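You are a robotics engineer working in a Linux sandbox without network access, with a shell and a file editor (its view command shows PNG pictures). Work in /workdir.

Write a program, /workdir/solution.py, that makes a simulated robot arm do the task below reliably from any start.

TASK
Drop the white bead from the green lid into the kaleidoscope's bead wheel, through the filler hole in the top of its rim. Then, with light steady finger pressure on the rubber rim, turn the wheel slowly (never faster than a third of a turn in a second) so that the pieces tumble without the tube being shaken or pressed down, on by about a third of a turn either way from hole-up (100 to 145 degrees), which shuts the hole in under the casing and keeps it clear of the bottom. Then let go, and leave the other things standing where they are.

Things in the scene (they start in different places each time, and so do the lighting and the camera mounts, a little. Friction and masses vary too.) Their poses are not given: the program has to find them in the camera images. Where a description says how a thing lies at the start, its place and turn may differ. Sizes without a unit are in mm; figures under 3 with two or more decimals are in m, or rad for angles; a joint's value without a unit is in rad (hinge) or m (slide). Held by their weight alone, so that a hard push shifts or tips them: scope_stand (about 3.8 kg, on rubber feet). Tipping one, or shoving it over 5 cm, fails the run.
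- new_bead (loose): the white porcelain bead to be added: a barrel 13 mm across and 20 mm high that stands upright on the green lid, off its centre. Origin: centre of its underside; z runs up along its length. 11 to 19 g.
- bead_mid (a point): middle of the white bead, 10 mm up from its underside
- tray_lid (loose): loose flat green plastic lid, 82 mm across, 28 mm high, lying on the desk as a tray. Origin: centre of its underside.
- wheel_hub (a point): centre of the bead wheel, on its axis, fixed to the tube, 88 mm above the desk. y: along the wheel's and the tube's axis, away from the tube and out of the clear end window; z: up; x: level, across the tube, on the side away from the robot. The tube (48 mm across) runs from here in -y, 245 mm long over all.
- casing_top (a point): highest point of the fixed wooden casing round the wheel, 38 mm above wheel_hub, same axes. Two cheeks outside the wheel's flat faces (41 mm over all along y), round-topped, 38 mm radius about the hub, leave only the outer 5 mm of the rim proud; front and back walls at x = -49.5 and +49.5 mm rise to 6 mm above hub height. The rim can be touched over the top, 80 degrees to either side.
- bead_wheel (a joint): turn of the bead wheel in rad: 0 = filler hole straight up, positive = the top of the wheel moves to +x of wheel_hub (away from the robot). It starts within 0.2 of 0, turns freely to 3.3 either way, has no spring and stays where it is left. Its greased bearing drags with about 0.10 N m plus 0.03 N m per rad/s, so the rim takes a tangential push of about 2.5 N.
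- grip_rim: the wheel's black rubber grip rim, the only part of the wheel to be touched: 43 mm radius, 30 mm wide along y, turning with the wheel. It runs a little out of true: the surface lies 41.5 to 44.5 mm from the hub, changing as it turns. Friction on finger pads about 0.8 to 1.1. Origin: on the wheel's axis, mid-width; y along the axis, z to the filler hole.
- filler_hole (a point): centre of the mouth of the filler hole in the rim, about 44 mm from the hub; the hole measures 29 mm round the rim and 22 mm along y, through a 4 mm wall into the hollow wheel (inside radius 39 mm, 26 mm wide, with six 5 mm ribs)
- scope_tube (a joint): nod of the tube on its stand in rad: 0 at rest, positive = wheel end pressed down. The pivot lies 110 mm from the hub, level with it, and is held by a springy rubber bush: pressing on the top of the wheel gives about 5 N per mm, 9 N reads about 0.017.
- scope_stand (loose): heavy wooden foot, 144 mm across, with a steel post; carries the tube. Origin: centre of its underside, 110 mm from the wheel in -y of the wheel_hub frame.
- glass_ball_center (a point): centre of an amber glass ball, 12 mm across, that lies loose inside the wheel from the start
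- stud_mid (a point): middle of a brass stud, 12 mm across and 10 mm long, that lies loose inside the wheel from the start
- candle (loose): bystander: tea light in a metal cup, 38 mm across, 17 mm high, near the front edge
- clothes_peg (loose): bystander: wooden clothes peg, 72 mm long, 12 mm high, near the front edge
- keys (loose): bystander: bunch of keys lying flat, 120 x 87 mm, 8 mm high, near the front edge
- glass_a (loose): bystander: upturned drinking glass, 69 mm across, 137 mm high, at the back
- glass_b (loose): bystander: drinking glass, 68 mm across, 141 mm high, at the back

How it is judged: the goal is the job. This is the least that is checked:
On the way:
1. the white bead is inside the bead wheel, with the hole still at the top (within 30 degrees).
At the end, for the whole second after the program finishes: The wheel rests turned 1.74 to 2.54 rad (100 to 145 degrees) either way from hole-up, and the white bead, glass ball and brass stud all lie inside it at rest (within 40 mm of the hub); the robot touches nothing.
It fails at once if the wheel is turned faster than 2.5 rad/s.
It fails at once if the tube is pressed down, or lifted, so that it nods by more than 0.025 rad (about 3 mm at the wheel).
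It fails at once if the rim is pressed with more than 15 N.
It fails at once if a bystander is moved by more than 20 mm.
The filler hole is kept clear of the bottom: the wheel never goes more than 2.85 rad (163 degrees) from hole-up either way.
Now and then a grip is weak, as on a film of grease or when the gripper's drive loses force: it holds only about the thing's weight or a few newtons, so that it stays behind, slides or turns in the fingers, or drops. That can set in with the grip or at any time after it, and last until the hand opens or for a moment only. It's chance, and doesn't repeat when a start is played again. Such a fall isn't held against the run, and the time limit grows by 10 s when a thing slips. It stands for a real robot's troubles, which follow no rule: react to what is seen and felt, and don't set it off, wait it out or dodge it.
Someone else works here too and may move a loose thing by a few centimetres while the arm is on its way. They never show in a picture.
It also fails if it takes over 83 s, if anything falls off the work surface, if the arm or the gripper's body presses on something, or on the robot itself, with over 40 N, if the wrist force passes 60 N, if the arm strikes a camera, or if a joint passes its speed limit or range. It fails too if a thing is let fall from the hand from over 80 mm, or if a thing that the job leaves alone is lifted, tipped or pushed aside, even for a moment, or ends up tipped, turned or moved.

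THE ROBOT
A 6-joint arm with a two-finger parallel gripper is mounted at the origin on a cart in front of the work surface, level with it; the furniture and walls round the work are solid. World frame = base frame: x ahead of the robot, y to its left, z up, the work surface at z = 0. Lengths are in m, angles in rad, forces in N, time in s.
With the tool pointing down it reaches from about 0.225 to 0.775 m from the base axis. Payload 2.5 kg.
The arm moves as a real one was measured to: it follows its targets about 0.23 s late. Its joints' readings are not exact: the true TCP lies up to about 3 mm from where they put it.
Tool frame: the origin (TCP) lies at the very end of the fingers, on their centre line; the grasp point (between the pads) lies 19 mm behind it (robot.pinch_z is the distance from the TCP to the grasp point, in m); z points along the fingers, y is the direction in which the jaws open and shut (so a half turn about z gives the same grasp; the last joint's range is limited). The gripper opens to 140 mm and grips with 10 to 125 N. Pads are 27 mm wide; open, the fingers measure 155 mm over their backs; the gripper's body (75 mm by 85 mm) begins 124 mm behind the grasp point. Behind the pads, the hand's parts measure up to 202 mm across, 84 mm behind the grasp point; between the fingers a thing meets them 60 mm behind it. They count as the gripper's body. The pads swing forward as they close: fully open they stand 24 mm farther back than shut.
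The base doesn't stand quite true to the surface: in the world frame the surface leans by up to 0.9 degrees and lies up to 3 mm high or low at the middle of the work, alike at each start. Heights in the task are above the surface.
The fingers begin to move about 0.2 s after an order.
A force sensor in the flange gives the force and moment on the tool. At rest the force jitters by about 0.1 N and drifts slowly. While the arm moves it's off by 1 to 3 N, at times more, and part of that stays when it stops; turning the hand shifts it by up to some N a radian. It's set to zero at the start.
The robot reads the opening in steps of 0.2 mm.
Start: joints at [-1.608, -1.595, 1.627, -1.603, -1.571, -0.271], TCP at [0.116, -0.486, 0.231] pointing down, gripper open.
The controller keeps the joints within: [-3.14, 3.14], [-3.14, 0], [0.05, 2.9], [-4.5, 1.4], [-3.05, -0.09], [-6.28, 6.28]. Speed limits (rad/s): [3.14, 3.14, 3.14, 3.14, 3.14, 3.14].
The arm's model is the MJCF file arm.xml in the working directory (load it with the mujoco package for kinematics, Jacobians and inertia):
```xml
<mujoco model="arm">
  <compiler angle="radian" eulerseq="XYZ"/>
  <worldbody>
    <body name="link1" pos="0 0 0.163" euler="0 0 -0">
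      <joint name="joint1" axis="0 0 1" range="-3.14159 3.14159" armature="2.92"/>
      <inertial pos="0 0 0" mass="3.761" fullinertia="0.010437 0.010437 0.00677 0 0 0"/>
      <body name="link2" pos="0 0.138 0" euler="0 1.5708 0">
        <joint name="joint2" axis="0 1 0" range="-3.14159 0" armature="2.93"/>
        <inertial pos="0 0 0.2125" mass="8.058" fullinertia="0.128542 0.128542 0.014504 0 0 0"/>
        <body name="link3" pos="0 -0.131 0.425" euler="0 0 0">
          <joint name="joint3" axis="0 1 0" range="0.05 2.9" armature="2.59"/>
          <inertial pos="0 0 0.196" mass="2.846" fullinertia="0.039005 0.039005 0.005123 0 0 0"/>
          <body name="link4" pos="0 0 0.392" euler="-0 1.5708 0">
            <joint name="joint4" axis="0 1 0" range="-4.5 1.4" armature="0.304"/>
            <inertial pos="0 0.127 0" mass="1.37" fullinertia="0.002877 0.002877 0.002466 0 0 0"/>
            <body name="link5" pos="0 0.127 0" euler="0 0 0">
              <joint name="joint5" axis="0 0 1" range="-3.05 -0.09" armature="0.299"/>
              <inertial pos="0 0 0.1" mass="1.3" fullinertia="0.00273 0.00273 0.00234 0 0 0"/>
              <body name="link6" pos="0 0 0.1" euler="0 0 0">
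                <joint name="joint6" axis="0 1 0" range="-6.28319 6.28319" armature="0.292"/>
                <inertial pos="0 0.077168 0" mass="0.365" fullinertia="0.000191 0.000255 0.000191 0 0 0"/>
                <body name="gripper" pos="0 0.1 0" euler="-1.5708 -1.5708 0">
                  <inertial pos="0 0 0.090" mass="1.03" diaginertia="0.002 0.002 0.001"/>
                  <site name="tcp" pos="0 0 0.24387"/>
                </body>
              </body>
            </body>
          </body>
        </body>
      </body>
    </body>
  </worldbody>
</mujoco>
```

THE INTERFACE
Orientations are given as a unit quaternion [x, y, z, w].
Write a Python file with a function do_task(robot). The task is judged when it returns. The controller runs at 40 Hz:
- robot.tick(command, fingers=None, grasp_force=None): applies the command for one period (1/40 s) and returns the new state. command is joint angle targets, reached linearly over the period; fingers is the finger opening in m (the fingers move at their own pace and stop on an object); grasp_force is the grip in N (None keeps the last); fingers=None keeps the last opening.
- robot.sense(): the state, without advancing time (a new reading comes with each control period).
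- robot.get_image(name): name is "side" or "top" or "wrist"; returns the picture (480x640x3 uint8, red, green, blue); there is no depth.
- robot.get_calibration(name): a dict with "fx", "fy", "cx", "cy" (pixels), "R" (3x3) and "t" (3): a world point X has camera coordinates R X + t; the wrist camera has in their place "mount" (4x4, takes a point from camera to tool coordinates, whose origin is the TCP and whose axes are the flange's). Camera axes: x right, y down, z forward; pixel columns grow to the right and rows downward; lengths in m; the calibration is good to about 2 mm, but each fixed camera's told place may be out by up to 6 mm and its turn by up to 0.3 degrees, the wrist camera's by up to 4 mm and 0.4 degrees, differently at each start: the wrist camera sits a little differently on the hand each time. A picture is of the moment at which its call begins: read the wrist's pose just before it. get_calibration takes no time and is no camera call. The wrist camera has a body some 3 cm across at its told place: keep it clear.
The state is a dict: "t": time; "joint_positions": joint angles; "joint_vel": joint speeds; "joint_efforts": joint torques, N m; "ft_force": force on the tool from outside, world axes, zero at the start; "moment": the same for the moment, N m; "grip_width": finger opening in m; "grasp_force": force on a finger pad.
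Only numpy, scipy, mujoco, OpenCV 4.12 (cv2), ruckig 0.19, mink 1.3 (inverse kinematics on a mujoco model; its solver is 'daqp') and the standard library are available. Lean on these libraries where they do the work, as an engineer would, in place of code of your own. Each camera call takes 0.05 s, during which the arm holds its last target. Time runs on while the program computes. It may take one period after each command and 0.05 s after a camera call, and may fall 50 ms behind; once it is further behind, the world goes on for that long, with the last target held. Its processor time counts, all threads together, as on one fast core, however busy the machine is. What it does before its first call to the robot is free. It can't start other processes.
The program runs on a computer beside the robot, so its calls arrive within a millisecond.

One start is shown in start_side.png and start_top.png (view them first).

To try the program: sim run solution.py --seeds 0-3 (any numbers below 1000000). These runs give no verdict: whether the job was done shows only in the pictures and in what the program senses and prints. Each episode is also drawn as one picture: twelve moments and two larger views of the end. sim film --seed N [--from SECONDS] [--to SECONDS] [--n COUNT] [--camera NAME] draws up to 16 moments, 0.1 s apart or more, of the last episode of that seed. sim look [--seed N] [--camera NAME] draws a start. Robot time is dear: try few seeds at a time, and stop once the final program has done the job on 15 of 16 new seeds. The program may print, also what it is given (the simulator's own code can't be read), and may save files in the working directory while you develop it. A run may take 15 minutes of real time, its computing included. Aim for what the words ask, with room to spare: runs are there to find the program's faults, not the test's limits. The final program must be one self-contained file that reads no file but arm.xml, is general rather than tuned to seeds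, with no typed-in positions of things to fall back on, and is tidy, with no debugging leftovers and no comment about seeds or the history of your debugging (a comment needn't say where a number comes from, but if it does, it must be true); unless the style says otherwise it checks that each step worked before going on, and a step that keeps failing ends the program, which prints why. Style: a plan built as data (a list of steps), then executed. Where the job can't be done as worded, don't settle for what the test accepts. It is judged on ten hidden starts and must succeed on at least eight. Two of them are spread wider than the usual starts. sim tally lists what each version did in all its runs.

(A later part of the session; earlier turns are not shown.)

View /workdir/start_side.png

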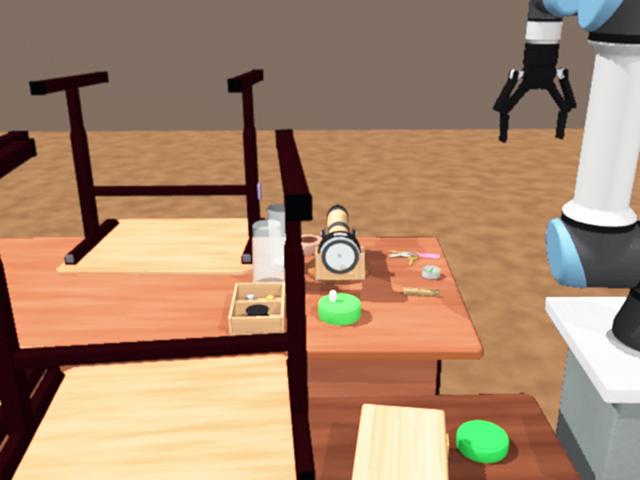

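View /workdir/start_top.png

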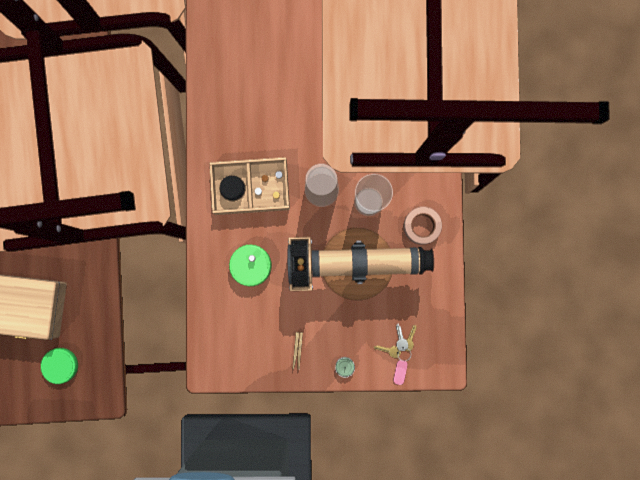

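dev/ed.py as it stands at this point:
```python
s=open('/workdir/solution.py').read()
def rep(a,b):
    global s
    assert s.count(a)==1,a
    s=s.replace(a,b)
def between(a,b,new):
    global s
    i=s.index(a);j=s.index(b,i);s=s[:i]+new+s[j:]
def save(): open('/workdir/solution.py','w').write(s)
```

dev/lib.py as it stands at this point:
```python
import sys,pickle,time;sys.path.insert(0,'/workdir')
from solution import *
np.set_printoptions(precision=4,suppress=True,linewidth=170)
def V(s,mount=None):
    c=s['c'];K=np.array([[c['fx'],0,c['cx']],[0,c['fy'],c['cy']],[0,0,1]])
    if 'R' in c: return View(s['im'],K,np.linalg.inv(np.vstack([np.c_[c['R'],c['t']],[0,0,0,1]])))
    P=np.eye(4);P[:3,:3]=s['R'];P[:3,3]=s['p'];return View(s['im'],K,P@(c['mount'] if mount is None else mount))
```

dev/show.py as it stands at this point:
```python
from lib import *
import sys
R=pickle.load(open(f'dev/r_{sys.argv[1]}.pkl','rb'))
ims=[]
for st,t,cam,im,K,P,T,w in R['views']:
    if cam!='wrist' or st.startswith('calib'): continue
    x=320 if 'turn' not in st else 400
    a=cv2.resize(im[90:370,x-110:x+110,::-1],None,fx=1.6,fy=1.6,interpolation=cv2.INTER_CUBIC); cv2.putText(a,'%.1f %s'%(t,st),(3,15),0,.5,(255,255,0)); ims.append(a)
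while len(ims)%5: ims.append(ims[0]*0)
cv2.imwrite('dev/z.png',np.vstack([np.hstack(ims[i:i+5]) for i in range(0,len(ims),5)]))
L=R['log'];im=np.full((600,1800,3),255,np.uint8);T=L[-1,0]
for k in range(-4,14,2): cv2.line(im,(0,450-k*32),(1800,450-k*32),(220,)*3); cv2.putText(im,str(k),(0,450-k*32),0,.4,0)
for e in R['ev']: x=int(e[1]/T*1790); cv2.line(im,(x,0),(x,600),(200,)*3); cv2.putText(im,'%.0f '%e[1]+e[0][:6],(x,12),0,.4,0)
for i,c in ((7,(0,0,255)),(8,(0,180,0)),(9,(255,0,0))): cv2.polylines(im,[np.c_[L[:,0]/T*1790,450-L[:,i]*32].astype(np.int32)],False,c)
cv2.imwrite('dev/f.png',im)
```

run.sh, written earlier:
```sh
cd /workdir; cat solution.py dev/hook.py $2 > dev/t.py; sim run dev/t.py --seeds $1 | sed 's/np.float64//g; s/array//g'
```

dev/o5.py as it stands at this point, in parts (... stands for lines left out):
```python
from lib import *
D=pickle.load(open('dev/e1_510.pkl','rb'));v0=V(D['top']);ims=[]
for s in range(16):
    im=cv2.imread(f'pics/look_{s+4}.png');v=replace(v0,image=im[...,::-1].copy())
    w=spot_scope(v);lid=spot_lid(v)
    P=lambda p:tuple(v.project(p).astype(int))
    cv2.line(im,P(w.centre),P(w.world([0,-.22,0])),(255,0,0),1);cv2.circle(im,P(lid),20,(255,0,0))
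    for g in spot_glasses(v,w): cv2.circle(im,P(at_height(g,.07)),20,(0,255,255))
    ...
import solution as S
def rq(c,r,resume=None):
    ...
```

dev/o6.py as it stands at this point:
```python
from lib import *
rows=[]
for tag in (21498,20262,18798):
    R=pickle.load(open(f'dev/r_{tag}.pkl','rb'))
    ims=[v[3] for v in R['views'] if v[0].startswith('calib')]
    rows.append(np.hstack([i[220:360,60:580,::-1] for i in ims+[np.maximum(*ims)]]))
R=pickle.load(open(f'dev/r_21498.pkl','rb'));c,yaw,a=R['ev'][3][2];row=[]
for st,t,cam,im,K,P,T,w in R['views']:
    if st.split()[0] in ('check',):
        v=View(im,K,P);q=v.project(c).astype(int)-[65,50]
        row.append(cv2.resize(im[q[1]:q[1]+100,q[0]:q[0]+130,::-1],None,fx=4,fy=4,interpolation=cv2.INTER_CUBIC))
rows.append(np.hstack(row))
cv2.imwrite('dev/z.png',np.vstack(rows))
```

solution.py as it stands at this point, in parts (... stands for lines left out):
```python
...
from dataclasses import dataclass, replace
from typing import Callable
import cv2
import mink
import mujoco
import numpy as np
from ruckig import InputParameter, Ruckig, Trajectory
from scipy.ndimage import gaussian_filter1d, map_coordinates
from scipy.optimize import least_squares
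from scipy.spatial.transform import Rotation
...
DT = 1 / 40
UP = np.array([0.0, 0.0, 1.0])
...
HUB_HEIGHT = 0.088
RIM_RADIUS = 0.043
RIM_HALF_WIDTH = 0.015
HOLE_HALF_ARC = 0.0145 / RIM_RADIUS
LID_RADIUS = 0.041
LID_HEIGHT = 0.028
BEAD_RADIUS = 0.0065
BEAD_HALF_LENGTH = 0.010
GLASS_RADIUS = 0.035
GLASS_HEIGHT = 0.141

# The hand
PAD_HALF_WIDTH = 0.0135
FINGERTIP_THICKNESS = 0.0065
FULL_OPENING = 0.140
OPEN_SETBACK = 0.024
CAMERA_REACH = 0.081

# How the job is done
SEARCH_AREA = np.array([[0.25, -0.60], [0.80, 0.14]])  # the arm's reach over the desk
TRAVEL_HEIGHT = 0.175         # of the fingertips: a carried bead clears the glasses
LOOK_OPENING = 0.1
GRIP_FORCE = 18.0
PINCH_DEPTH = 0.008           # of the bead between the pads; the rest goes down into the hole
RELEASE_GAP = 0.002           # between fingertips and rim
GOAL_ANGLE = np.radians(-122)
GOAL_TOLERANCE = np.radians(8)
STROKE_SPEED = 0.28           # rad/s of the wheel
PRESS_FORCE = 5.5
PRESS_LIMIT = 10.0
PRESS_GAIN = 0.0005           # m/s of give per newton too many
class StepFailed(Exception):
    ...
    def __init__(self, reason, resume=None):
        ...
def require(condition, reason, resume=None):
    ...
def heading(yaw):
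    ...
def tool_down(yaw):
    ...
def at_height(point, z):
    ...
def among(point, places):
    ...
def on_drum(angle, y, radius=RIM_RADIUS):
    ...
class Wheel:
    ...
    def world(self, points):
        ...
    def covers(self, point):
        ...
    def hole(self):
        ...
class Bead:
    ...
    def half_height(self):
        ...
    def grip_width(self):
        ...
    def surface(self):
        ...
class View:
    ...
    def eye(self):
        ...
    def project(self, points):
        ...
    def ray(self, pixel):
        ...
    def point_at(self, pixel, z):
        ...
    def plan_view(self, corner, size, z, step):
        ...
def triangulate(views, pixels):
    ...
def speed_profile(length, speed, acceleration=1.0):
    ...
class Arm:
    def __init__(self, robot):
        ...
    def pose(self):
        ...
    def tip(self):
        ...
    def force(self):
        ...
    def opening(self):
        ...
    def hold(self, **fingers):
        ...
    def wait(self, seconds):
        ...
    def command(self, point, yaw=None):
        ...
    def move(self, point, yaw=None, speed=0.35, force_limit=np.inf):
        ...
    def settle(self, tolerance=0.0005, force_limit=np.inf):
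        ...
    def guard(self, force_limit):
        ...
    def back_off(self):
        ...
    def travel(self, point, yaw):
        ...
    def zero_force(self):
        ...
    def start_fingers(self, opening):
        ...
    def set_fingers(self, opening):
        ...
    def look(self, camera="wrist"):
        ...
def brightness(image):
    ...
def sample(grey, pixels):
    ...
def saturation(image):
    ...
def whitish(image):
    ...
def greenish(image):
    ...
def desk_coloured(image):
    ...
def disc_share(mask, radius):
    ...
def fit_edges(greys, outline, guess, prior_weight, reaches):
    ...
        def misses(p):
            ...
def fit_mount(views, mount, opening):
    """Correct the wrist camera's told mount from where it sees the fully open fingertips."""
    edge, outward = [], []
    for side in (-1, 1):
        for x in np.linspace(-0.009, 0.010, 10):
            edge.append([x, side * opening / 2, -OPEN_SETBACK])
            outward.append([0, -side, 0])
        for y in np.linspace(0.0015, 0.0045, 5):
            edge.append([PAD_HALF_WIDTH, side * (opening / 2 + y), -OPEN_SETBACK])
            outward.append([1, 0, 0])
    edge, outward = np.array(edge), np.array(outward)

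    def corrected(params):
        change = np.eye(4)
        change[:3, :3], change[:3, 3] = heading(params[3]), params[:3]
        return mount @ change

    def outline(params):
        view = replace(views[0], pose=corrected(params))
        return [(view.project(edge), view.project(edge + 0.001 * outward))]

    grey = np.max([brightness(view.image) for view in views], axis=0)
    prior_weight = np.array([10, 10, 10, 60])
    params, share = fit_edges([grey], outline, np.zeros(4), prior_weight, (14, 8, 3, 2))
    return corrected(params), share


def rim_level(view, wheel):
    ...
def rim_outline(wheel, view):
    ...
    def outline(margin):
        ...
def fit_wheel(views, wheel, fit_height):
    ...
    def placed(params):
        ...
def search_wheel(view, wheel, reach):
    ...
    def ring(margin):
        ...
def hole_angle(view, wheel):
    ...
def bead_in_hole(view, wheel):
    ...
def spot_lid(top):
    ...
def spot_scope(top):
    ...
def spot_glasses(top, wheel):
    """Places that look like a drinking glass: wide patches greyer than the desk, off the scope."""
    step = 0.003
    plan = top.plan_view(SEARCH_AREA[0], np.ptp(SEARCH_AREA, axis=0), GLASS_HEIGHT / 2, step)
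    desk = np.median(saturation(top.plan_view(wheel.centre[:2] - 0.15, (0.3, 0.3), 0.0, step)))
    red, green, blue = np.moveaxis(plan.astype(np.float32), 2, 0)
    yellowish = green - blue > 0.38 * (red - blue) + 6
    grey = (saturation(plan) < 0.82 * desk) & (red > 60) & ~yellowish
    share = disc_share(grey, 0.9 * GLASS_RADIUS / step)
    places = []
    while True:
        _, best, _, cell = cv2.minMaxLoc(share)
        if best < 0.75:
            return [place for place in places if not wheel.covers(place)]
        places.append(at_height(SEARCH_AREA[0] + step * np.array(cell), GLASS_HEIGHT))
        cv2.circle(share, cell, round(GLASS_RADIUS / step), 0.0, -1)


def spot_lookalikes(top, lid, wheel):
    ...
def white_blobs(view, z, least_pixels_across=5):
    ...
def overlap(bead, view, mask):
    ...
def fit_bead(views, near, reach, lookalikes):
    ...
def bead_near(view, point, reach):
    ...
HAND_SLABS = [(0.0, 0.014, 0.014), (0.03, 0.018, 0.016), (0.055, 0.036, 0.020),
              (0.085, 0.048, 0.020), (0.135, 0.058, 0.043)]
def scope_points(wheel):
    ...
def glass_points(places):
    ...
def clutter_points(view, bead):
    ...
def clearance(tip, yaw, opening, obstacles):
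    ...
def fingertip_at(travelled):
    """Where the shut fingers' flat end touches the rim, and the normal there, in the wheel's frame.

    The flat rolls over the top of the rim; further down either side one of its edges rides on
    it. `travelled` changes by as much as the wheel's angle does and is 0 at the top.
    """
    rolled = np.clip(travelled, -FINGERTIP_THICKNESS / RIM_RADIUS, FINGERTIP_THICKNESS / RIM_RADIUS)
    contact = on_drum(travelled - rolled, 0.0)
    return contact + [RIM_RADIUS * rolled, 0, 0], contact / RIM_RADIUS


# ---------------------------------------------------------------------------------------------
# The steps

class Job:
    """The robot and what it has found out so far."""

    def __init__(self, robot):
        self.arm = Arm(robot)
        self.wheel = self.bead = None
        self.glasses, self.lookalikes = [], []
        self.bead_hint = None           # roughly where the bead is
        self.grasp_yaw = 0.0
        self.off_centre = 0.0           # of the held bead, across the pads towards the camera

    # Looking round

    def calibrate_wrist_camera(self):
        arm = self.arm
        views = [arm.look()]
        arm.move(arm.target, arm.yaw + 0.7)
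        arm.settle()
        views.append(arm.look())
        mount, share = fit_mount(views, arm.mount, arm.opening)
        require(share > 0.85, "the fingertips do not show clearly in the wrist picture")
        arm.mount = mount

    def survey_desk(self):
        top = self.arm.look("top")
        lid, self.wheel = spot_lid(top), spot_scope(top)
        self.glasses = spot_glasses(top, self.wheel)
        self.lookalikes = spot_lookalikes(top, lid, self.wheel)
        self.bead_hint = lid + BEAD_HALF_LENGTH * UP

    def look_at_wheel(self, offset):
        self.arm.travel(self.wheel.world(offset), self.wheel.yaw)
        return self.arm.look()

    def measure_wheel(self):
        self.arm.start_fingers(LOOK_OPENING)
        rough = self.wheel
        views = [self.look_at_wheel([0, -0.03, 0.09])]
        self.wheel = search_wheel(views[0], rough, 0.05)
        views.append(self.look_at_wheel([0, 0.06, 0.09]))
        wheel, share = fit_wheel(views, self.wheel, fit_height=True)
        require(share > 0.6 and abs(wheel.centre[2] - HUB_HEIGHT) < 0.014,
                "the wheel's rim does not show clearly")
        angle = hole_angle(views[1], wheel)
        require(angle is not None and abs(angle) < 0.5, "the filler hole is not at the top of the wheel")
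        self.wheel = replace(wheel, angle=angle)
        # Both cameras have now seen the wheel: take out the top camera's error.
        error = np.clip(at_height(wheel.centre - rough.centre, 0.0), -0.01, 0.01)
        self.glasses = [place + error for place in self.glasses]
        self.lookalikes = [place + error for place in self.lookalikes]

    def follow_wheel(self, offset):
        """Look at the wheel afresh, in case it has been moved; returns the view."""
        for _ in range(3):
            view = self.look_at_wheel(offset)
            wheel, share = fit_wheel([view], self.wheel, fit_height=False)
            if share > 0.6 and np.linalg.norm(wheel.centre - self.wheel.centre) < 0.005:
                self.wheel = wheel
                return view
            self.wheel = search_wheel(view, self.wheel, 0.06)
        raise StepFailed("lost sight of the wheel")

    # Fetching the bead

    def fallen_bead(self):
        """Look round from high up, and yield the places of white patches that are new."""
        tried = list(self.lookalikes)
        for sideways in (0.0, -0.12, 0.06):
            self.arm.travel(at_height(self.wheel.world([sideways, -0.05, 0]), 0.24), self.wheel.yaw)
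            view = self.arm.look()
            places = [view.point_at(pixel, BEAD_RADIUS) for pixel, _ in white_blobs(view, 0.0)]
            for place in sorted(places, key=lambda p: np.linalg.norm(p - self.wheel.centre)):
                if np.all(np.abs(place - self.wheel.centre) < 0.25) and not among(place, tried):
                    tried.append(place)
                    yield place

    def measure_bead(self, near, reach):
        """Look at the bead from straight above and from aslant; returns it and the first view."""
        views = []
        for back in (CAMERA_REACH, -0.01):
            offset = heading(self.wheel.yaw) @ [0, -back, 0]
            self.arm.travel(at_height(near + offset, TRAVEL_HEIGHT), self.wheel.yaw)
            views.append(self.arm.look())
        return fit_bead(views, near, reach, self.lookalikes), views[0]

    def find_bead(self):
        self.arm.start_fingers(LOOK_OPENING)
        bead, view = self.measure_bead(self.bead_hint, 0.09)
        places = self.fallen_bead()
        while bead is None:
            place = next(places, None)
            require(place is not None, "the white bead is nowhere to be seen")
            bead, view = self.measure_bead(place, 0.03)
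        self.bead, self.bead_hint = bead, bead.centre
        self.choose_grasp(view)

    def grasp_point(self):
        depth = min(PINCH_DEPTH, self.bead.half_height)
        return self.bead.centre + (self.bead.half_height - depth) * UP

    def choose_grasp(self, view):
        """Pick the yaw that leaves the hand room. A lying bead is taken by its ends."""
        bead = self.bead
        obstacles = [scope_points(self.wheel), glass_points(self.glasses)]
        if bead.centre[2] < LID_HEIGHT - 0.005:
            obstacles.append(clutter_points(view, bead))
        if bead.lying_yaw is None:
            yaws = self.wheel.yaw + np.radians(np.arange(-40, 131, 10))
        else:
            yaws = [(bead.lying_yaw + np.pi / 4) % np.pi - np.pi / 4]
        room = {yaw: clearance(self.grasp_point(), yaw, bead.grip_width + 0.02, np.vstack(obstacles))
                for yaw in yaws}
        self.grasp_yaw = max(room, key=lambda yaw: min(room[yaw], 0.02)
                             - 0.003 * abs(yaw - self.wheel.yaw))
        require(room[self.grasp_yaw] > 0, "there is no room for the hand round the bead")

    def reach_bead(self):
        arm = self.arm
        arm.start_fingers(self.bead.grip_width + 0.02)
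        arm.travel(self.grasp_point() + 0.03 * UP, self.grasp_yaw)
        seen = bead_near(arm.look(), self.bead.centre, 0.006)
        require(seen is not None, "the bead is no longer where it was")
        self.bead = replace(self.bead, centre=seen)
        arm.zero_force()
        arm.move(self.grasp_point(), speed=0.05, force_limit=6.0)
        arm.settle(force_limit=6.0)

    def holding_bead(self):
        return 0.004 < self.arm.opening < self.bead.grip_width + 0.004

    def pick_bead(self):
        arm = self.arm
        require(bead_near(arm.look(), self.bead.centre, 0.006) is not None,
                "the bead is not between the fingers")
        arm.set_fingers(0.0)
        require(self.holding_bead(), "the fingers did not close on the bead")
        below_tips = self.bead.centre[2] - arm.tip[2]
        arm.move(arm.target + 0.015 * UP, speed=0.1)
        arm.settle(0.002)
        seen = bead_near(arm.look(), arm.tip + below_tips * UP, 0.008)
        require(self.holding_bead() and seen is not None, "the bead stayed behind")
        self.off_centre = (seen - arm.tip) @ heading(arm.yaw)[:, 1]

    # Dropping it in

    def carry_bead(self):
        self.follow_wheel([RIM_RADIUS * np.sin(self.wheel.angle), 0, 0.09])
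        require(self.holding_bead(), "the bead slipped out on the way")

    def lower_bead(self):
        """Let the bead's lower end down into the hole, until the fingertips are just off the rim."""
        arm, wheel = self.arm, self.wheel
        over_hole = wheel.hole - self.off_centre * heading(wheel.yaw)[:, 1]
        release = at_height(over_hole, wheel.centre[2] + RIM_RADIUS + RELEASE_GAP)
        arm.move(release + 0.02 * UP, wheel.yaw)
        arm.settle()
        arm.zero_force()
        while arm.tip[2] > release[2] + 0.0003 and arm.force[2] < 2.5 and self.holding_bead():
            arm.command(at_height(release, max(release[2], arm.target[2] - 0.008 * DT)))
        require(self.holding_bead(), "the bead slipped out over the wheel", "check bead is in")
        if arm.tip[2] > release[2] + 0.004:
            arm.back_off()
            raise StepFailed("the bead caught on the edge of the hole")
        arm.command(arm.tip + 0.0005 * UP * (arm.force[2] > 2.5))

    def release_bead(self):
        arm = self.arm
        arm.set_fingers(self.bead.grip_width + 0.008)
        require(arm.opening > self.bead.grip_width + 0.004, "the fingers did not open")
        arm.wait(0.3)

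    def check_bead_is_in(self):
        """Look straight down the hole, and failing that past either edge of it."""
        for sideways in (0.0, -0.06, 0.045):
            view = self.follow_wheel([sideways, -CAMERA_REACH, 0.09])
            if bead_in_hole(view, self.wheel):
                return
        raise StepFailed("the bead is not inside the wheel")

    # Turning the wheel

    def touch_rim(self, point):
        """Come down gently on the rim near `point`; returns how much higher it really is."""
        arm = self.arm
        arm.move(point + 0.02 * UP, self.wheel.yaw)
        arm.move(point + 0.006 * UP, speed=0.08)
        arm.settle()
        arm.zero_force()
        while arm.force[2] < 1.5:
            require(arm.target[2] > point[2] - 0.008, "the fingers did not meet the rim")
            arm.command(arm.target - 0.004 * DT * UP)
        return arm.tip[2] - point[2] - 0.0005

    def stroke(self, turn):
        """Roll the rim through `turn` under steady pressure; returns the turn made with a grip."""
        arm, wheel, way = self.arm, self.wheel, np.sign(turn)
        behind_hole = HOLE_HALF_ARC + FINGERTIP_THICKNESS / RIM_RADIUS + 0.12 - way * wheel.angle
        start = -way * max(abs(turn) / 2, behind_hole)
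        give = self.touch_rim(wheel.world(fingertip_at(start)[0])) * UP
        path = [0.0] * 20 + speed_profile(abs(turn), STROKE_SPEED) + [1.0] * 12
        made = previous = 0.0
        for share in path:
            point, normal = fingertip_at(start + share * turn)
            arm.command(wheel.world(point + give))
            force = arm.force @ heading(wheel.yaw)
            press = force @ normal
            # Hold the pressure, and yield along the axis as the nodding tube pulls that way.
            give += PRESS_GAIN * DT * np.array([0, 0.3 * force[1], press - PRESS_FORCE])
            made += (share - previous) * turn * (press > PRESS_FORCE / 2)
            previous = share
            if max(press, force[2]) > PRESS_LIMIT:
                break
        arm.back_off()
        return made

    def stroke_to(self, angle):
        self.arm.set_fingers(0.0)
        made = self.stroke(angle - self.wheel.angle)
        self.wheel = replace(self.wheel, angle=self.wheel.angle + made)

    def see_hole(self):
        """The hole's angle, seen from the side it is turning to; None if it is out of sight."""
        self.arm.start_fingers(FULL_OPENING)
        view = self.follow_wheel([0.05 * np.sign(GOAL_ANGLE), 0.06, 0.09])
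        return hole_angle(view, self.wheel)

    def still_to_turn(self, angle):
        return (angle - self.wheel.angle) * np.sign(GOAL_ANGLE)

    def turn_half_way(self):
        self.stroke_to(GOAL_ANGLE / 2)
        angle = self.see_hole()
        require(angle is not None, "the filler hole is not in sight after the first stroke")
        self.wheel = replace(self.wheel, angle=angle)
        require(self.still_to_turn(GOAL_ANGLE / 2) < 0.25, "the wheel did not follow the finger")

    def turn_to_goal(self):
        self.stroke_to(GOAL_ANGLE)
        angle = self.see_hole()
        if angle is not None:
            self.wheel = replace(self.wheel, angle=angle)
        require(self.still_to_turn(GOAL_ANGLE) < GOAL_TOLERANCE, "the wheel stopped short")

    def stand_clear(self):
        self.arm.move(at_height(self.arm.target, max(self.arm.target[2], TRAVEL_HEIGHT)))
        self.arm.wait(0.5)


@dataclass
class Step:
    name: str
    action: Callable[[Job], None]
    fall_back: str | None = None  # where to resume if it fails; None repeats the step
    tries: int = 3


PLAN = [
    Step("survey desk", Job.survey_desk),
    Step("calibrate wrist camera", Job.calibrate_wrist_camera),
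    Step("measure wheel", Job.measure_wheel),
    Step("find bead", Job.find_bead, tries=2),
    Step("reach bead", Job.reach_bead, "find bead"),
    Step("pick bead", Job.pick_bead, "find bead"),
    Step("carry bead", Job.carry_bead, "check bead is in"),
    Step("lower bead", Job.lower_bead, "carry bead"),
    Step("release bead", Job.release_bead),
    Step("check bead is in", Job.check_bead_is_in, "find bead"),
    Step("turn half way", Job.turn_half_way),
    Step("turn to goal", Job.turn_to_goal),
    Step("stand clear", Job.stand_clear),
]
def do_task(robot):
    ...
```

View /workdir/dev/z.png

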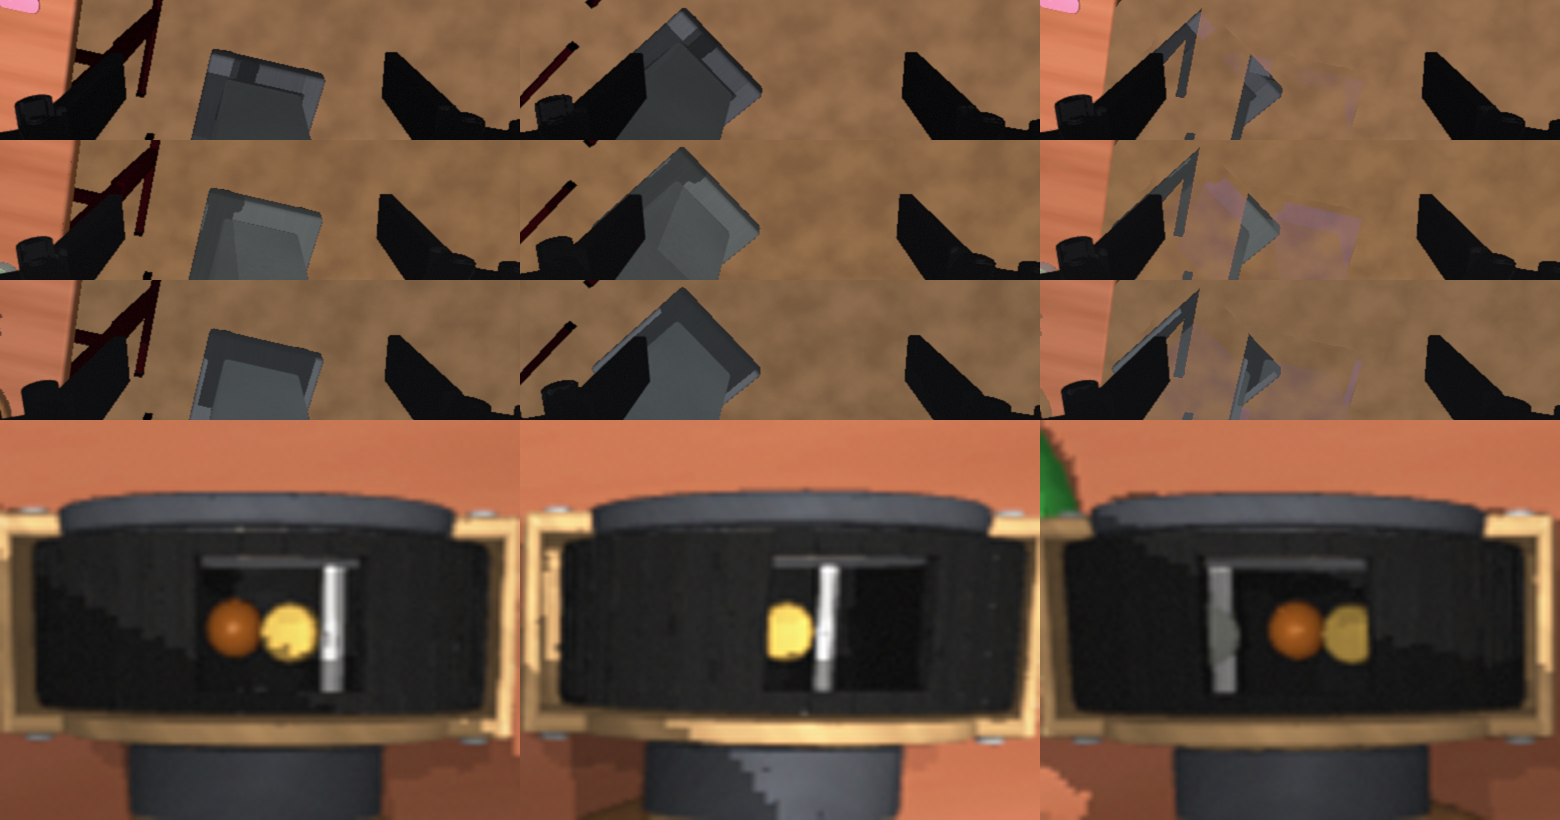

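```bash
cd /workdir/dev; python3 - <<'E'
from ed import *
rep("""    grey = np.max([brightness(view.image) for view in views], axis=0)
""","""    # The fingers stay put while the background changes; the cap evens out what is behind them.
    grey = np.max([brightness(view.image) for view in views], axis=0)
    inside = replace(views[0], pose=mount).project(edge - 0.008 * outward + [0, 0, -0.006])
    level = [np.median(sample(grey, half)) for half in np.split(inside, 2)]
    grey = np.minimum(grey, np.repeat(level, grey.shape[1] // 2) + 35)
""")
save()
E
cd ..; cat > dev/o7.py <<'E'
from lib import *
D=pickle.load(open('dev/e1_510.pkl','rb'));M0=D['w0']['c']['mount']
print('chair',triangulate([V(D['top']),V(D['side'])],[(358,105),(226,78)]),triangulate([V(D['top']),V(D['side'])],[(355,151),(242,250)]),triangulate([V(D['top']),V(D['side'])],[(439,148),(252,183)]))
for tag in (19293,18798,21498,20262,21940):
    R=pickle.load(open(f'dev/r_{tag}.pkl','rb'));L=R['log']
    M,sh=fit_mount([View(v[3],v[4],v[5]) for v in R['views'] if v[0].startswith('calib')],M0,.14005)
    c,yaw,a=R['ev'][3][2]
    G=lambda n:[View(v[3],v[4],v[6]@M) for v in R['views'] if v[0].startswith(n)]
    w,s=fit_wheel(G('measure'),Wheel(c,yaw),True)
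    b=fit_bead(G('find')[:2],w.centre*[1,1,0]+[0,0,.03],.4,[])
    print(tag,(M[:3,3]-M0[:3,3])*1000,round(np.degrees(M[0,0]),2),sh,w.centre,round(s,2),b.centre,[fit_wheel([v],w,False)[0].centre[:2]*1000-w.centre[:2]*1000 for v in G('measure')+G('carry')+G('check')[:1]])
    for e,n in zip(R['ev'],R['ev'][1:]):
        if 'turn' in e[0]:
            m=L[(L[:,0]>e[1])&(L[:,0]<n[1])&(L[:,9]>3)];p=(m[:,4:7]-w.centre)@heading(w.yaw)*1000
            P=np.array([fingertip_at(u)[0] for u in np.linspace(-1,1,400)])*1000
            fr=p[:,2]-np.interp(p[:,0],P[:,0],P[:,2])+m[:,9]/5
            print('   free',np.interp([-15,-8,0,8,15],p[::-1,0],fr[::-1]).round(1),'Fz',m[30:,9].min().round(1),m[:,9].max().round(1),'Fy',abs(m[:,8]).max().round(1))
E
python3 dev/o7.py | sed 's/array//g'; python3 dev/show.py 20262
```

View /workdir/dev/f.png

```text
chair (([ 0.772 , -0.2531,  0.4148]), np.float64(0.0023232535987897217)) (([ 0.7677, -0.2747,  0.0342]), np.float64(0.0004635130087165705)) (([ 0.7533, -0.4169,  0.1492]), np.float64(0.001369769958338886))
19293 [1.7007 1.7013 1.5289] -0.27 1.0 [ 0.5166 -0.1888  0.0831] 0.81 [ 0.5323 -0.08    0.0319] [([0.5427, 0.0098]), ([-0.5335,  0.063 ]), ([ 0.7412, -0.2017]), ([ 1.1756, -0.1619])]
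   free [3.4 3.5 3.6 3.4 2.9] Fz 3.0 9.3 Fy 5.2
   free [2.9 3.1 3.3 3.1 2.8] Fz 3.0 8.5 Fy 4.7
18798 [ 2.1141 -1.9228  2.1361] -0.21 1.0 [ 0.4691 -0.1056  0.0819] 0.8 [ 0.5064 -0.0358  0.0307] [([ 0.594 , -0.1892]), ([-0.5249,  0.0784]), ([ 0.2462, -0.1729]), ([ 1.1857, -0.8139])]
   free [3.  3.  3.1 3.1 2.7] Fz 3.0 7.3 Fy 1.3
   free [2.5 2.6 2.8 2.5 2.4] Fz 3.1 6.9 Fy 2.4
21498 [ 0.4598 -0.3735  1.9973] -0.07 1.0 [ 0.556  -0.0574  0.0816] 0.8 [ 0.4656 -0.019   0.032 ] [([ 0.4043, -0.1753]), ([-0.361 ,  0.2443]), ([0.0827, 0.0209]), ([ 0.7496, -0.3729])]
20262 [ 2.5262  1.5064 -1.0549] -0.03 1.0 [ 0.5228 -0.2873  0.0844] 0.97 [ 0.4235 -0.082   0.0297] [([ 0.3432, -0.154 ]), ([-0.3362,  0.1845]), ([ 0.0868, -0.1182]), ([ 0.752 , -0.6242])]
   free [3.5 3.5 3.5 3.3 2.9] Fz 3.0 6.3 Fy 2.5
   free [2.7 2.7 3.  2.9 2.7] Fz 3.1 7.6 Fy 2.1
21940 [-0.9277 -0.7864  3.7823] 0.12 1.0 [ 0.4774 -0.2644  0.0835] 0.87 [ 0.5459 -0.0244  0.0314] [([ 0.4421, -0.0333]), ([-0.3806,  0.1562]), ([0.1738, 0.0533]), ([ 0.958 , -0.4032])]
   free [3.6 3.6 3.6 3.6 3.2] Fz 3.0 7.6 Fy 2.8
   free [3.1 3.  3.4 3.3 3.1] Fz 3.1 6.2 Fy 2.5
```

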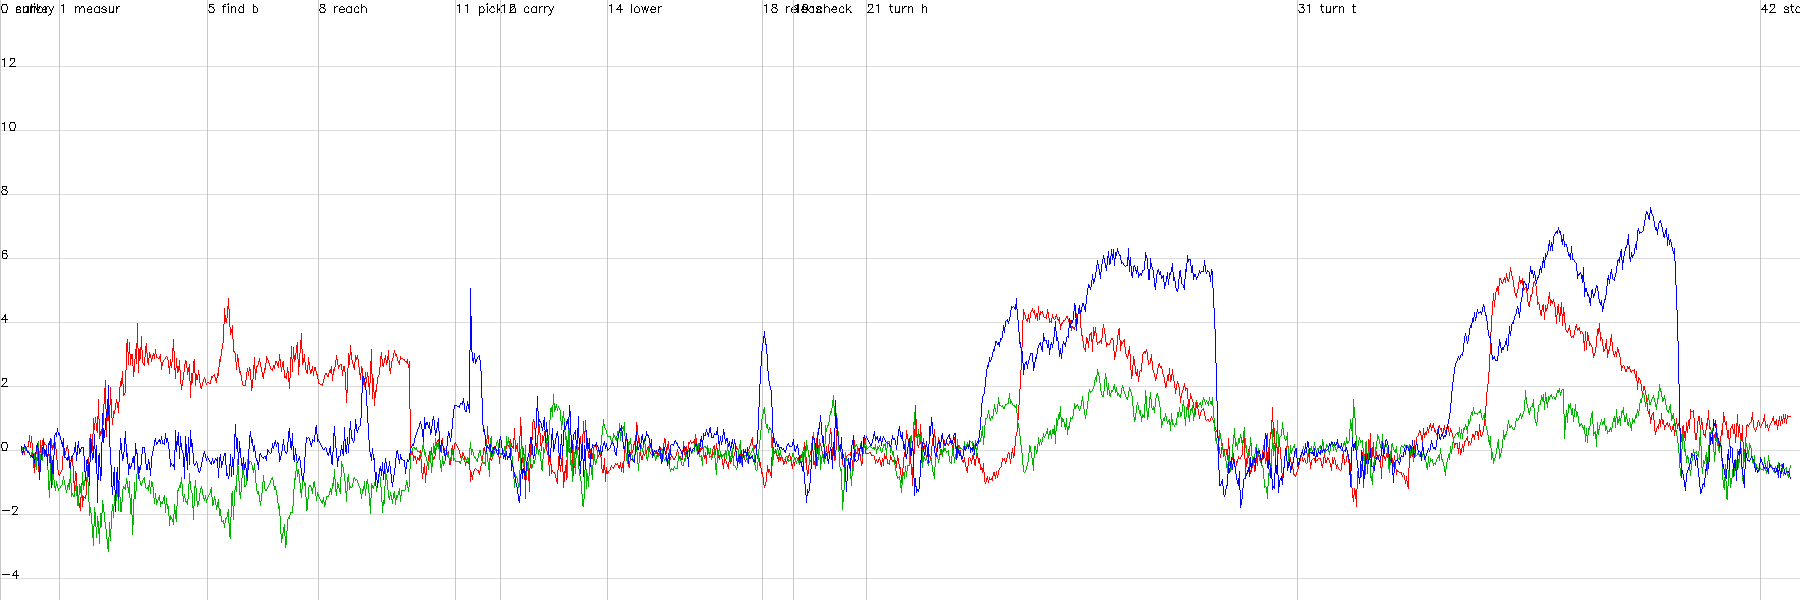

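```bash
cd /workdir; python3 - <<'E'
import cv2,numpy as np
for s,gl in ((5,(248,72)),(8,(246,76)),(4,(245,80)),(0,(260,76)),(6,(247,68))):
    im=cv2.imread(f'pics/look_{s+4}.png')[120:420,130:530,::-1].astype(float)
    f=lambda x,y:(lambda c:(c.round(),round((c[1]-c[2])/(c[0]-c[2]),2)))(im[y-3:y+3,x-3:x+3].mean((0,1)))
    print(s,'desk',f(100,130),'floor',f(30,200),f(380,200),'glass',f(gl[0]+4,gl[1]-8),f(200,75))
E
```

```text
5 desk (array([180., 111.,  83.]), np.float64(0.28)) floor (array([113.,  89.,  68.]), np.float64(0.47)) (array([112.,  88.,  68.]), np.float64(0.47)) glass (array([143., 105.,  87.]), np.float64(0.32)) (array([149., 133., 127.]), np.float64(0.28))
8 desk (array([191., 117.,  86.]), np.float64(0.29)) floor (array([117.,  94.,  72.]), np.float64(0.48)) (array([116.,  93.,  72.]), np.float64(0.48)) glass (array([117.,  92.,  77.]), np.float64(0.36)) (array([182., 156., 145.]), np.float64(0.3))
4 desk (array([184., 116.,  88.]), np.float64(0.3)) floor (array([114.,  91.,  68.]), np.float64(0.49)) (array([116.,  92.,  69.]), np.float64(0.49)) glass (array([137., 105.,  89.]), np.float64(0.34)) (array([158., 141., 132.]), np.float64(0.35))
0 desk (array([171., 111.,  86.]), np.float64(0.3)) floor (array([123.,  96.,  72.]), np.float64(0.48)) (array([120.,  96.,  71.]), np.float64(0.5)) glass (array([154., 124., 108.]), np.float64(0.35)) (array([130., 117., 107.]), np.float64(0.45))
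6 desk (array([161., 102.,  78.]), np.float64(0.29)) floor (array([104.,  80.,  60.]), np.float64(0.46)) (array([103.,  80.,  59.]), np.float64(0.46)) glass (array([131.,  97.,  83.]), np.float64(0.3)) (array([148., 126., 116.]), np.float64(0.3))
```

```bash
cd /workdir/dev; python3 - <<'E'
from ed import *
rep("""    share = disc_share(grey, 0.9 * GLASS_RADIUS / step)
""","""    share = disc_share(grey, 0.9 * GLASS_RADIUS / step)
    share[disc_share(grey, 2 * GLASS_RADIUS / step) > 0.5] = 0  # too wide: the floor
""")
rep("CAMERA_REACH = 0.081\n","CAMERA_REACH = 0.081\nRANGE_BIAS = 0.003            # touch finds things this much nearer than the fitted camera does\n")
rep("""    return corrected(params), share
""","""    fitted = corrected(params)
    fitted[:3, 3] *= 1 + RANGE_BIAS / np.linalg.norm(fitted[:3, 3])
    return fitted, share
""")
rep("TRAVEL_HEIGHT =","FARTHEST_LOOK = 0.66          # x of the hand: beyond it the wrist nears the upturned chair\nTRAVEL_HEIGHT =")
rep("PINCH_DEPTH = 0.008","PINCH_DEPTH = 0.009")
rep("require(share > 0.85, \"the fingertips","require(share > 0.9, \"the fingertips")
rep("""        arm.mount = mount
""","""        arm.mount = mount
""")
rep("""    def look_at_wheel(self, offset):
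        self.arm.travel(self.wheel.world(offset), self.wheel.yaw)
        return self.arm.look()
""","""    def look_from(self, point):
        self.arm.travel(np.minimum(point, [FARTHEST_LOOK, np.inf, np.inf]), self.wheel.yaw)
        return self.arm.look()

    def look_at_wheel(self, offset):
        return self.look_from(self.wheel.world(offset))
""")
between("    def fallen_bead","    def grasp_point",'''    def look_down_on(self, point, height, shifts):
        """Pictures with the wrist camera over `point`, shifted along the wheel's level axes."""
        turned = heading(self.wheel.yaw)
        return [self.look_from(at_height(point + turned @ [x, y - CAMERA_REACH, 0], height))
                for x, y in shifts]

    def bead_places(self):
        """Yield where to look for the bead: where it was, then wherever a wide search shows it."""
        yield self.bead_hint, 0.09
        for middle in (self.wheel.world([0, 0.04, 0]), self.wheel.world([0, -0.1, 0])):
            views = self.look_down_on(middle, 0.22, [(-0.05, 0), (0.05, 0)])
            bead = fit_bead(views, at_height(middle, BEAD_RADIUS), 0.3, self.lookalikes)
            if bead is not None:
                yield bead.centre, 0.03
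            for view in views:  # close by the scope it may show from one side only
                for pixel, _ in white_blobs(view, 0.0):
                    place = view.point_at(pixel, BEAD_RADIUS)
                    if view.image[int(pixel[1]), int(pixel[0])].min() > 110 and False:
                        yield place, 0.03

    def find_bead(self):
        self.arm.start_fingers(LOOK_OPENING)
        for place, reach in self.bead_places():
            views = self.look_down_on(place, TRAVEL_HEIGHT, [(0, 0), (0, 0.09)])
            bead = fit_bead(views, place, reach, self.lookalikes)
            if bead is not None:
                self.bead, self.bead_hint = bead, bead.centre
                self.choose_grasp(views[0])
                return
        raise StepFailed("the white bead is nowhere to be seen")

''')
between("        for middle in (self.wheel","    def find_bead",'''        for along in (0.03, -0.1):
            middle = at_height(self.wheel.world([0, along, 0]), BEAD_RADIUS)
            views = self.look_down_on(middle, 0.22, [(-0.1, 0), (0, 0), (0.08, 0)])
            for pair in (views[:2], views[1:]):
                bead = fit_bead(pair, middle, 0.3, self.lookalikes)
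                if bead is not None:
                    yield bead.centre, 0.03

''')
between("    def release_bead","    # Turning the wheel",'''    def release_bead(self):
        arm = self.arm
        arm.set_fingers(self.bead.grip_width + 0.008)
        require(arm.opening > self.bead.grip_width + 0.004, "the fingers did not open")
        arm.wait(0.3)
        self.released_in_hole = True

    def check_bead_is_in(self):
        """Look straight down the hole, and failing that behind the ribs on either side."""
        self.arm.start_fingers(0.03)
        for sideways in (0.0, 0.1, -0.1):
            view = self.follow_wheel([sideways, -CAMERA_REACH, 0.09])
            if bead_in_hole(view, self.wheel):
                return
        require(self.released_in_hole, "the bead is not inside the wheel")
        print("The bead does not show through the hole, but it was let go inside it.")

''')
rep("        self.grasp_yaw = 0.0\n","        self.grasp_yaw = 0.0\n        self.released_in_hole = False\n")
rep("        self.arm.start_fingers(0.03)\n","")
save()
E
cd ..; python3 dev/o5.py > /dev/null
cat > dev/drop.py <<'E'
# dev only: lose the bead once during the carry, by opening the fingers
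_c=Arm.command
DROP=dict(done=False)
def cmd(self,point,yaw=None):
    if REC['step']=='carry bead' and not DROP['done']:
        DROP.setdefault('t0',self.state['t'])
        k=int(abs(self.robot.get_calibration('top')['t'][0])*1e5)%4
        if self.state['t']-DROP['t0']>[0.0,0.25,0.7,0.95][k]:
            DROP['done']=True; print('   DROP',k,self.tip); self.hold(fingers=.025)
            DROP['shut']=self.state['t']+.4
    if DROP.get('shut',1e9)<self.state['t']: DROP['shut']=1e9; self.hold(fingers=0.)
    _c(self,point,yaw)
Arm.command=cmd
E
time bash dev/run.sh 2,5,7,9
```

View /workdir/dev/z.png

```text
seed 2: ran (44.64 s, 0.34 s of it while the program computed)
  peaks (forces smoothed over 0.04 s; joint_speed as a share of its limit): {'wrist_N': 8.56, 'joint_speed': 0.41}
  printed:
    tag 18060
    0.0 survey desk
    0.0 calibrate wrist camera
          fit_mount (([ 0.0043, -0.0022, -0.0023]), (0.32880761044014556), (1.0))
    1.4 measure wheel
          fit_wheel (Wheel(centre=([ 0.5324, -0.1832,  0.0854]), yaw=(-0.17360798817610854), angle=0.0), (0.8666666666666667))
          hole_angle 0.05133958870477917
    5.0 find bead
          fit_bead Bead(centre=([ 0.4926, -0.0613,  0.0331]), lying_yaw=None)
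    7.4 reach bead
          bead_near [ 0.4917 -0.0615  0.0331]
    10.6 pick bead
          bead_near [ 0.4916 -0.0617  0.0331]
          bead_near [ 0.4919 -0.0617  0.0461]
          held -0.000140201549266934 0.010735999999999999 yaw 0.0
    11.7 carry bead
          fit_wheel (Wheel(centre=([ 0.5326, -0.1834,  0.0854]), yaw=(-0.17597071301381534), angle=(0.05133958870477917)), (0.85))
    13.9 lower bead
    17.7 release bead
    18.4 check bead is in
          fit_wheel (Wheel(centre=([ 0.5332, -0.1837,  0.0854]), yaw=(-0.1713037648740547), angle=(0.05133958870477917)), (0.8833333333333333))
          bead_in_hole True
    20.1 turn half way
          touch -0.21
          fit_wheel (Wheel(centre=([ 0.5313, -0.1834,  0.0854]), yaw=(-0.16870366821373384), angle=(-1.064650843716541)), (0.9166666666666666))
          hole_angle -0.9914946393618206
    31.2 turn to goal
          touch -0.0
          fit_wheel (Wheel(centre=([ 0.5306, -0.1828,  0.0854]), yaw=(-0.17185641371772895), angle=(-2.129301687433083)), (0.8833333333333333))
          hole_angle None
    42.7 stand clear
    Done: bead in the wheel, wheel turned about -122 degrees.
seed 5: ran (44.53 s, 0.28 s of it while the program computed)
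  peaks (forces smoothed over 0.04 s; joint_speed as a share of its limit): {'wrist_N': 8.61, 'joint_speed': 0.41}
  printed:
    tag 19004
    0.0 survey desk
    0.0 calibrate wrist camera
          fit_mount (([-0.0016, -0.0025, -0.0032]), (0.3418388245933615), (1.0))
    1.3 measure wheel
          fit_wheel (Wheel(centre=([ 0.4965, -0.2722,  0.0861]), yaw=(-0.09574808344830646), angle=0.0), (0.875))
          hole_angle -0.01847358137499322
    4.9 find bead
          fit_bead Bead(centre=([ 0.4576, -0.0411,  0.0335]), lying_yaw=None)
    7.4 reach bead
          bead_near [ 0.457  -0.0413  0.0335]
    10.6 pick bead
          bead_near [ 0.457  -0.0414  0.0335]
          bead_near [ 0.457  -0.0413  0.0465]
          held 5.502441038519115e-05 0.010492 yaw 0.0
    11.7 carry bead
          fit_wheel (Wheel(centre=([ 0.4966, -0.2723,  0.0861]), yaw=(-0.09670317041195389), angle=(-0.01847358137499322)), (0.8333333333333334))
    14.2 lower bead
    18.0 release bead
    18.7 check bead is in
          fit_wheel (Wheel(centre=([ 0.4972, -0.2727,  0.0861]), yaw=(-0.09530134355153165), angle=(-0.01847358137499322)), (0.8))
          bead_in_hole True
    20.5 turn half way
          touch -0.05
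          fit_wheel (Wheel(centre=([ 0.4957, -0.2723,  0.0861]), yaw=(-0.08457120528078307), angle=(-1.0646508437165416)), (0.9666666666666667))
          hole_angle -1.0045846087517782
    31.2 turn to goal
          touch 0.27
          fit_wheel (Wheel(centre=([ 0.4947, -0.2718,  0.0861]), yaw=(-0.08975110527911738), angle=(-2.129301687433081)), (0.8166666666666667))
          hole_angle None
    42.6 stand clear
    Done: bead in the wheel, wheel turned about -122 degrees.
seed 7: ran (48.12 s, 0.22 s of it while the program computed)
  peaks (forces smoothed over 0.04 s; joint_speed as a share of its limit): {'wrist_N': 8.58, 'joint_speed': 0.5}
  printed:
    tag 21498
    0.0 survey desk
    0.0 calibrate wrist camera
          fit_mount (([ 0.0015, -0.0004, -0.0007]), (-0.05637281061431367), (1.0))
    1.2 measure wheel
          fit_wheel (Wheel(centre=([ 0.5561, -0.0563,  0.0844]), yaw=(-0.1189737001747001), angle=0.0), (0.825))
          hole_angle 0.07751952748469382
    5.2 find bead
          fit_bead Bead(centre=([ 0.4656, -0.0181,  0.0342]), lying_yaw=None)
    7.9 reach bead
          bead_near [ 0.4643 -0.018   0.0342]
    11.9 pick bead
          bead_near [ 0.4642 -0.0181  0.0342]
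          bead_near [ 0.4641 -0.0181  0.0472]
          held 0.00028541411310827064 0.010492 yaw 79.99999999999999
    12.9 carry bead
          fit_wheel (Wheel(centre=([ 0.5562, -0.0564,  0.0844]), yaw=(-0.11919054108762456), angle=(0.07751952748469382)), (0.8))
    15.5 lower bead
    19.3 release bead
    20.1 check bead is in
          fit_wheel (Wheel(centre=([ 0.5568, -0.0567,  0.0844]), yaw=(-0.1211643156762837), angle=(0.07751952748469382)), (0.75))
          bead_in_hole False
          fit_wheel (Wheel(centre=([ 0.5562, -0.056 ,  0.0844]), yaw=(-0.11954205335018019), angle=(0.07751952748469382)), (0.8666666666666667))
          bead_in_hole True
    23.1 turn half way
          touch -0.77
          fit_wheel (Wheel(centre=([ 0.555 , -0.0564,  0.0844]), yaw=(-0.11442541286844063), angle=(-1.0646508437165405)), (0.8))
          hole_angle -0.982767993101849
    34.5 turn to goal
          touch -0.15
          fit_wheel (Wheel(centre=([ 0.5541, -0.0557,  0.0844]), yaw=(-0.11034518559890523), angle=(-2.1293016874330832)), (0.9))
          hole_angle None
    46.1 stand clear
    Done: bead in the wheel, wheel turned about -122 degrees.
seed 9: ran (44.18 s, 0.35 s of it while the program computed)
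  peaks (forces smoothed over 0.04 s; joint_speed as a share of its limit): {'wrist_N': 1.74, 'joint_speed': 0.41}
  printed:
    tag 18834
    0.0 survey desk
    0.0 calibrate wrist camera
          fit_mount (([ 0.0008, -0.0029, -0.0011]), (-0.17817829941253363), (1.0))
    1.3 measure wheel
          fit_wheel (Wheel(centre=([ 0.5866, -0.1144,  0.0853]), yaw=(0.10040632591098347), angle=0.0), (0.6916666666666667))
          hole_angle 0.04261294244480762
    5.2 find bead
          fit_bead Bead(centre=([ 0.4141, -0.1099,  0.0352]), lying_yaw=None)
    8.0 reach bead
          bead_near [ 0.4131 -0.1107  0.0352]
    10.9 pick bead
          bead_near [ 0.413  -0.1108  0.0352]
          bead_near [ 0.4132 -0.1107  0.0482]
          held -8.5691611887443e-06 0.010248 yaw 0.0
    11.9 carry bead
          fit_wheel (Wheel(centre=([ 0.5871, -0.1144,  0.0853]), yaw=(0.1105050124008837), angle=(0.04261294244480762)), (0.5833333333333334))
          fit_wheel (Wheel(centre=([ 0.5868, -0.1143,  0.0853]), yaw=(0.10019064765329676), angle=(0.04261294244480762)), (0.7333333333333333))
    14.4 lower bead
    18.2 release bead
    18.9 check bead is in
          fit_wheel (Wheel(centre=([ 0.5878, -0.1144,  0.0853]), yaw=(0.09478577520050877), angle=(0.04261294244480762)), (0.26666666666666666))
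          fit_wheel (Wheel(centre=([ 0.5882, -0.1143,  0.0853]), yaw=(0.09041777769291194), angle=(0.04261294244480762)), (0.2833333333333333))
          fit_wheel (Wheel(centre=([ 0.5882, -0.1143,  0.0853]), yaw=(0.09271974923815533), angle=(0.04261294244480762)), (0.16666666666666666))
    21.2 s, check bead is in: lost sight of the wheel
    21.2 find bead
          fit_bead None
          fit_bead None
          fit_bead None
          fit_bead None
          fit_bead None
    31.7 s, find bead: the white bead is nowhere to be seen
    31.7 find bead
          fit_bead None
          fit_bead None
          fit_bead None
          fit_bead None
          fit_bead None
    42.3 s, find bead: the white bead is nowhere to be seen
    Giving up: 'find bead' failed 2 times.
seed 2 drawn, picture: /workdir/pics/film_12_2.png
seed 5 drawn, picture: /workdir/pics/film_12_5.png
seed 7 drawn, picture: /workdir/pics/film_12_7.png
seed 9 drawn, picture: /workdir/pics/film_12_9.png
4 run

real	3m25.354s
user	0m0.042s
sys	0m0.015s
```

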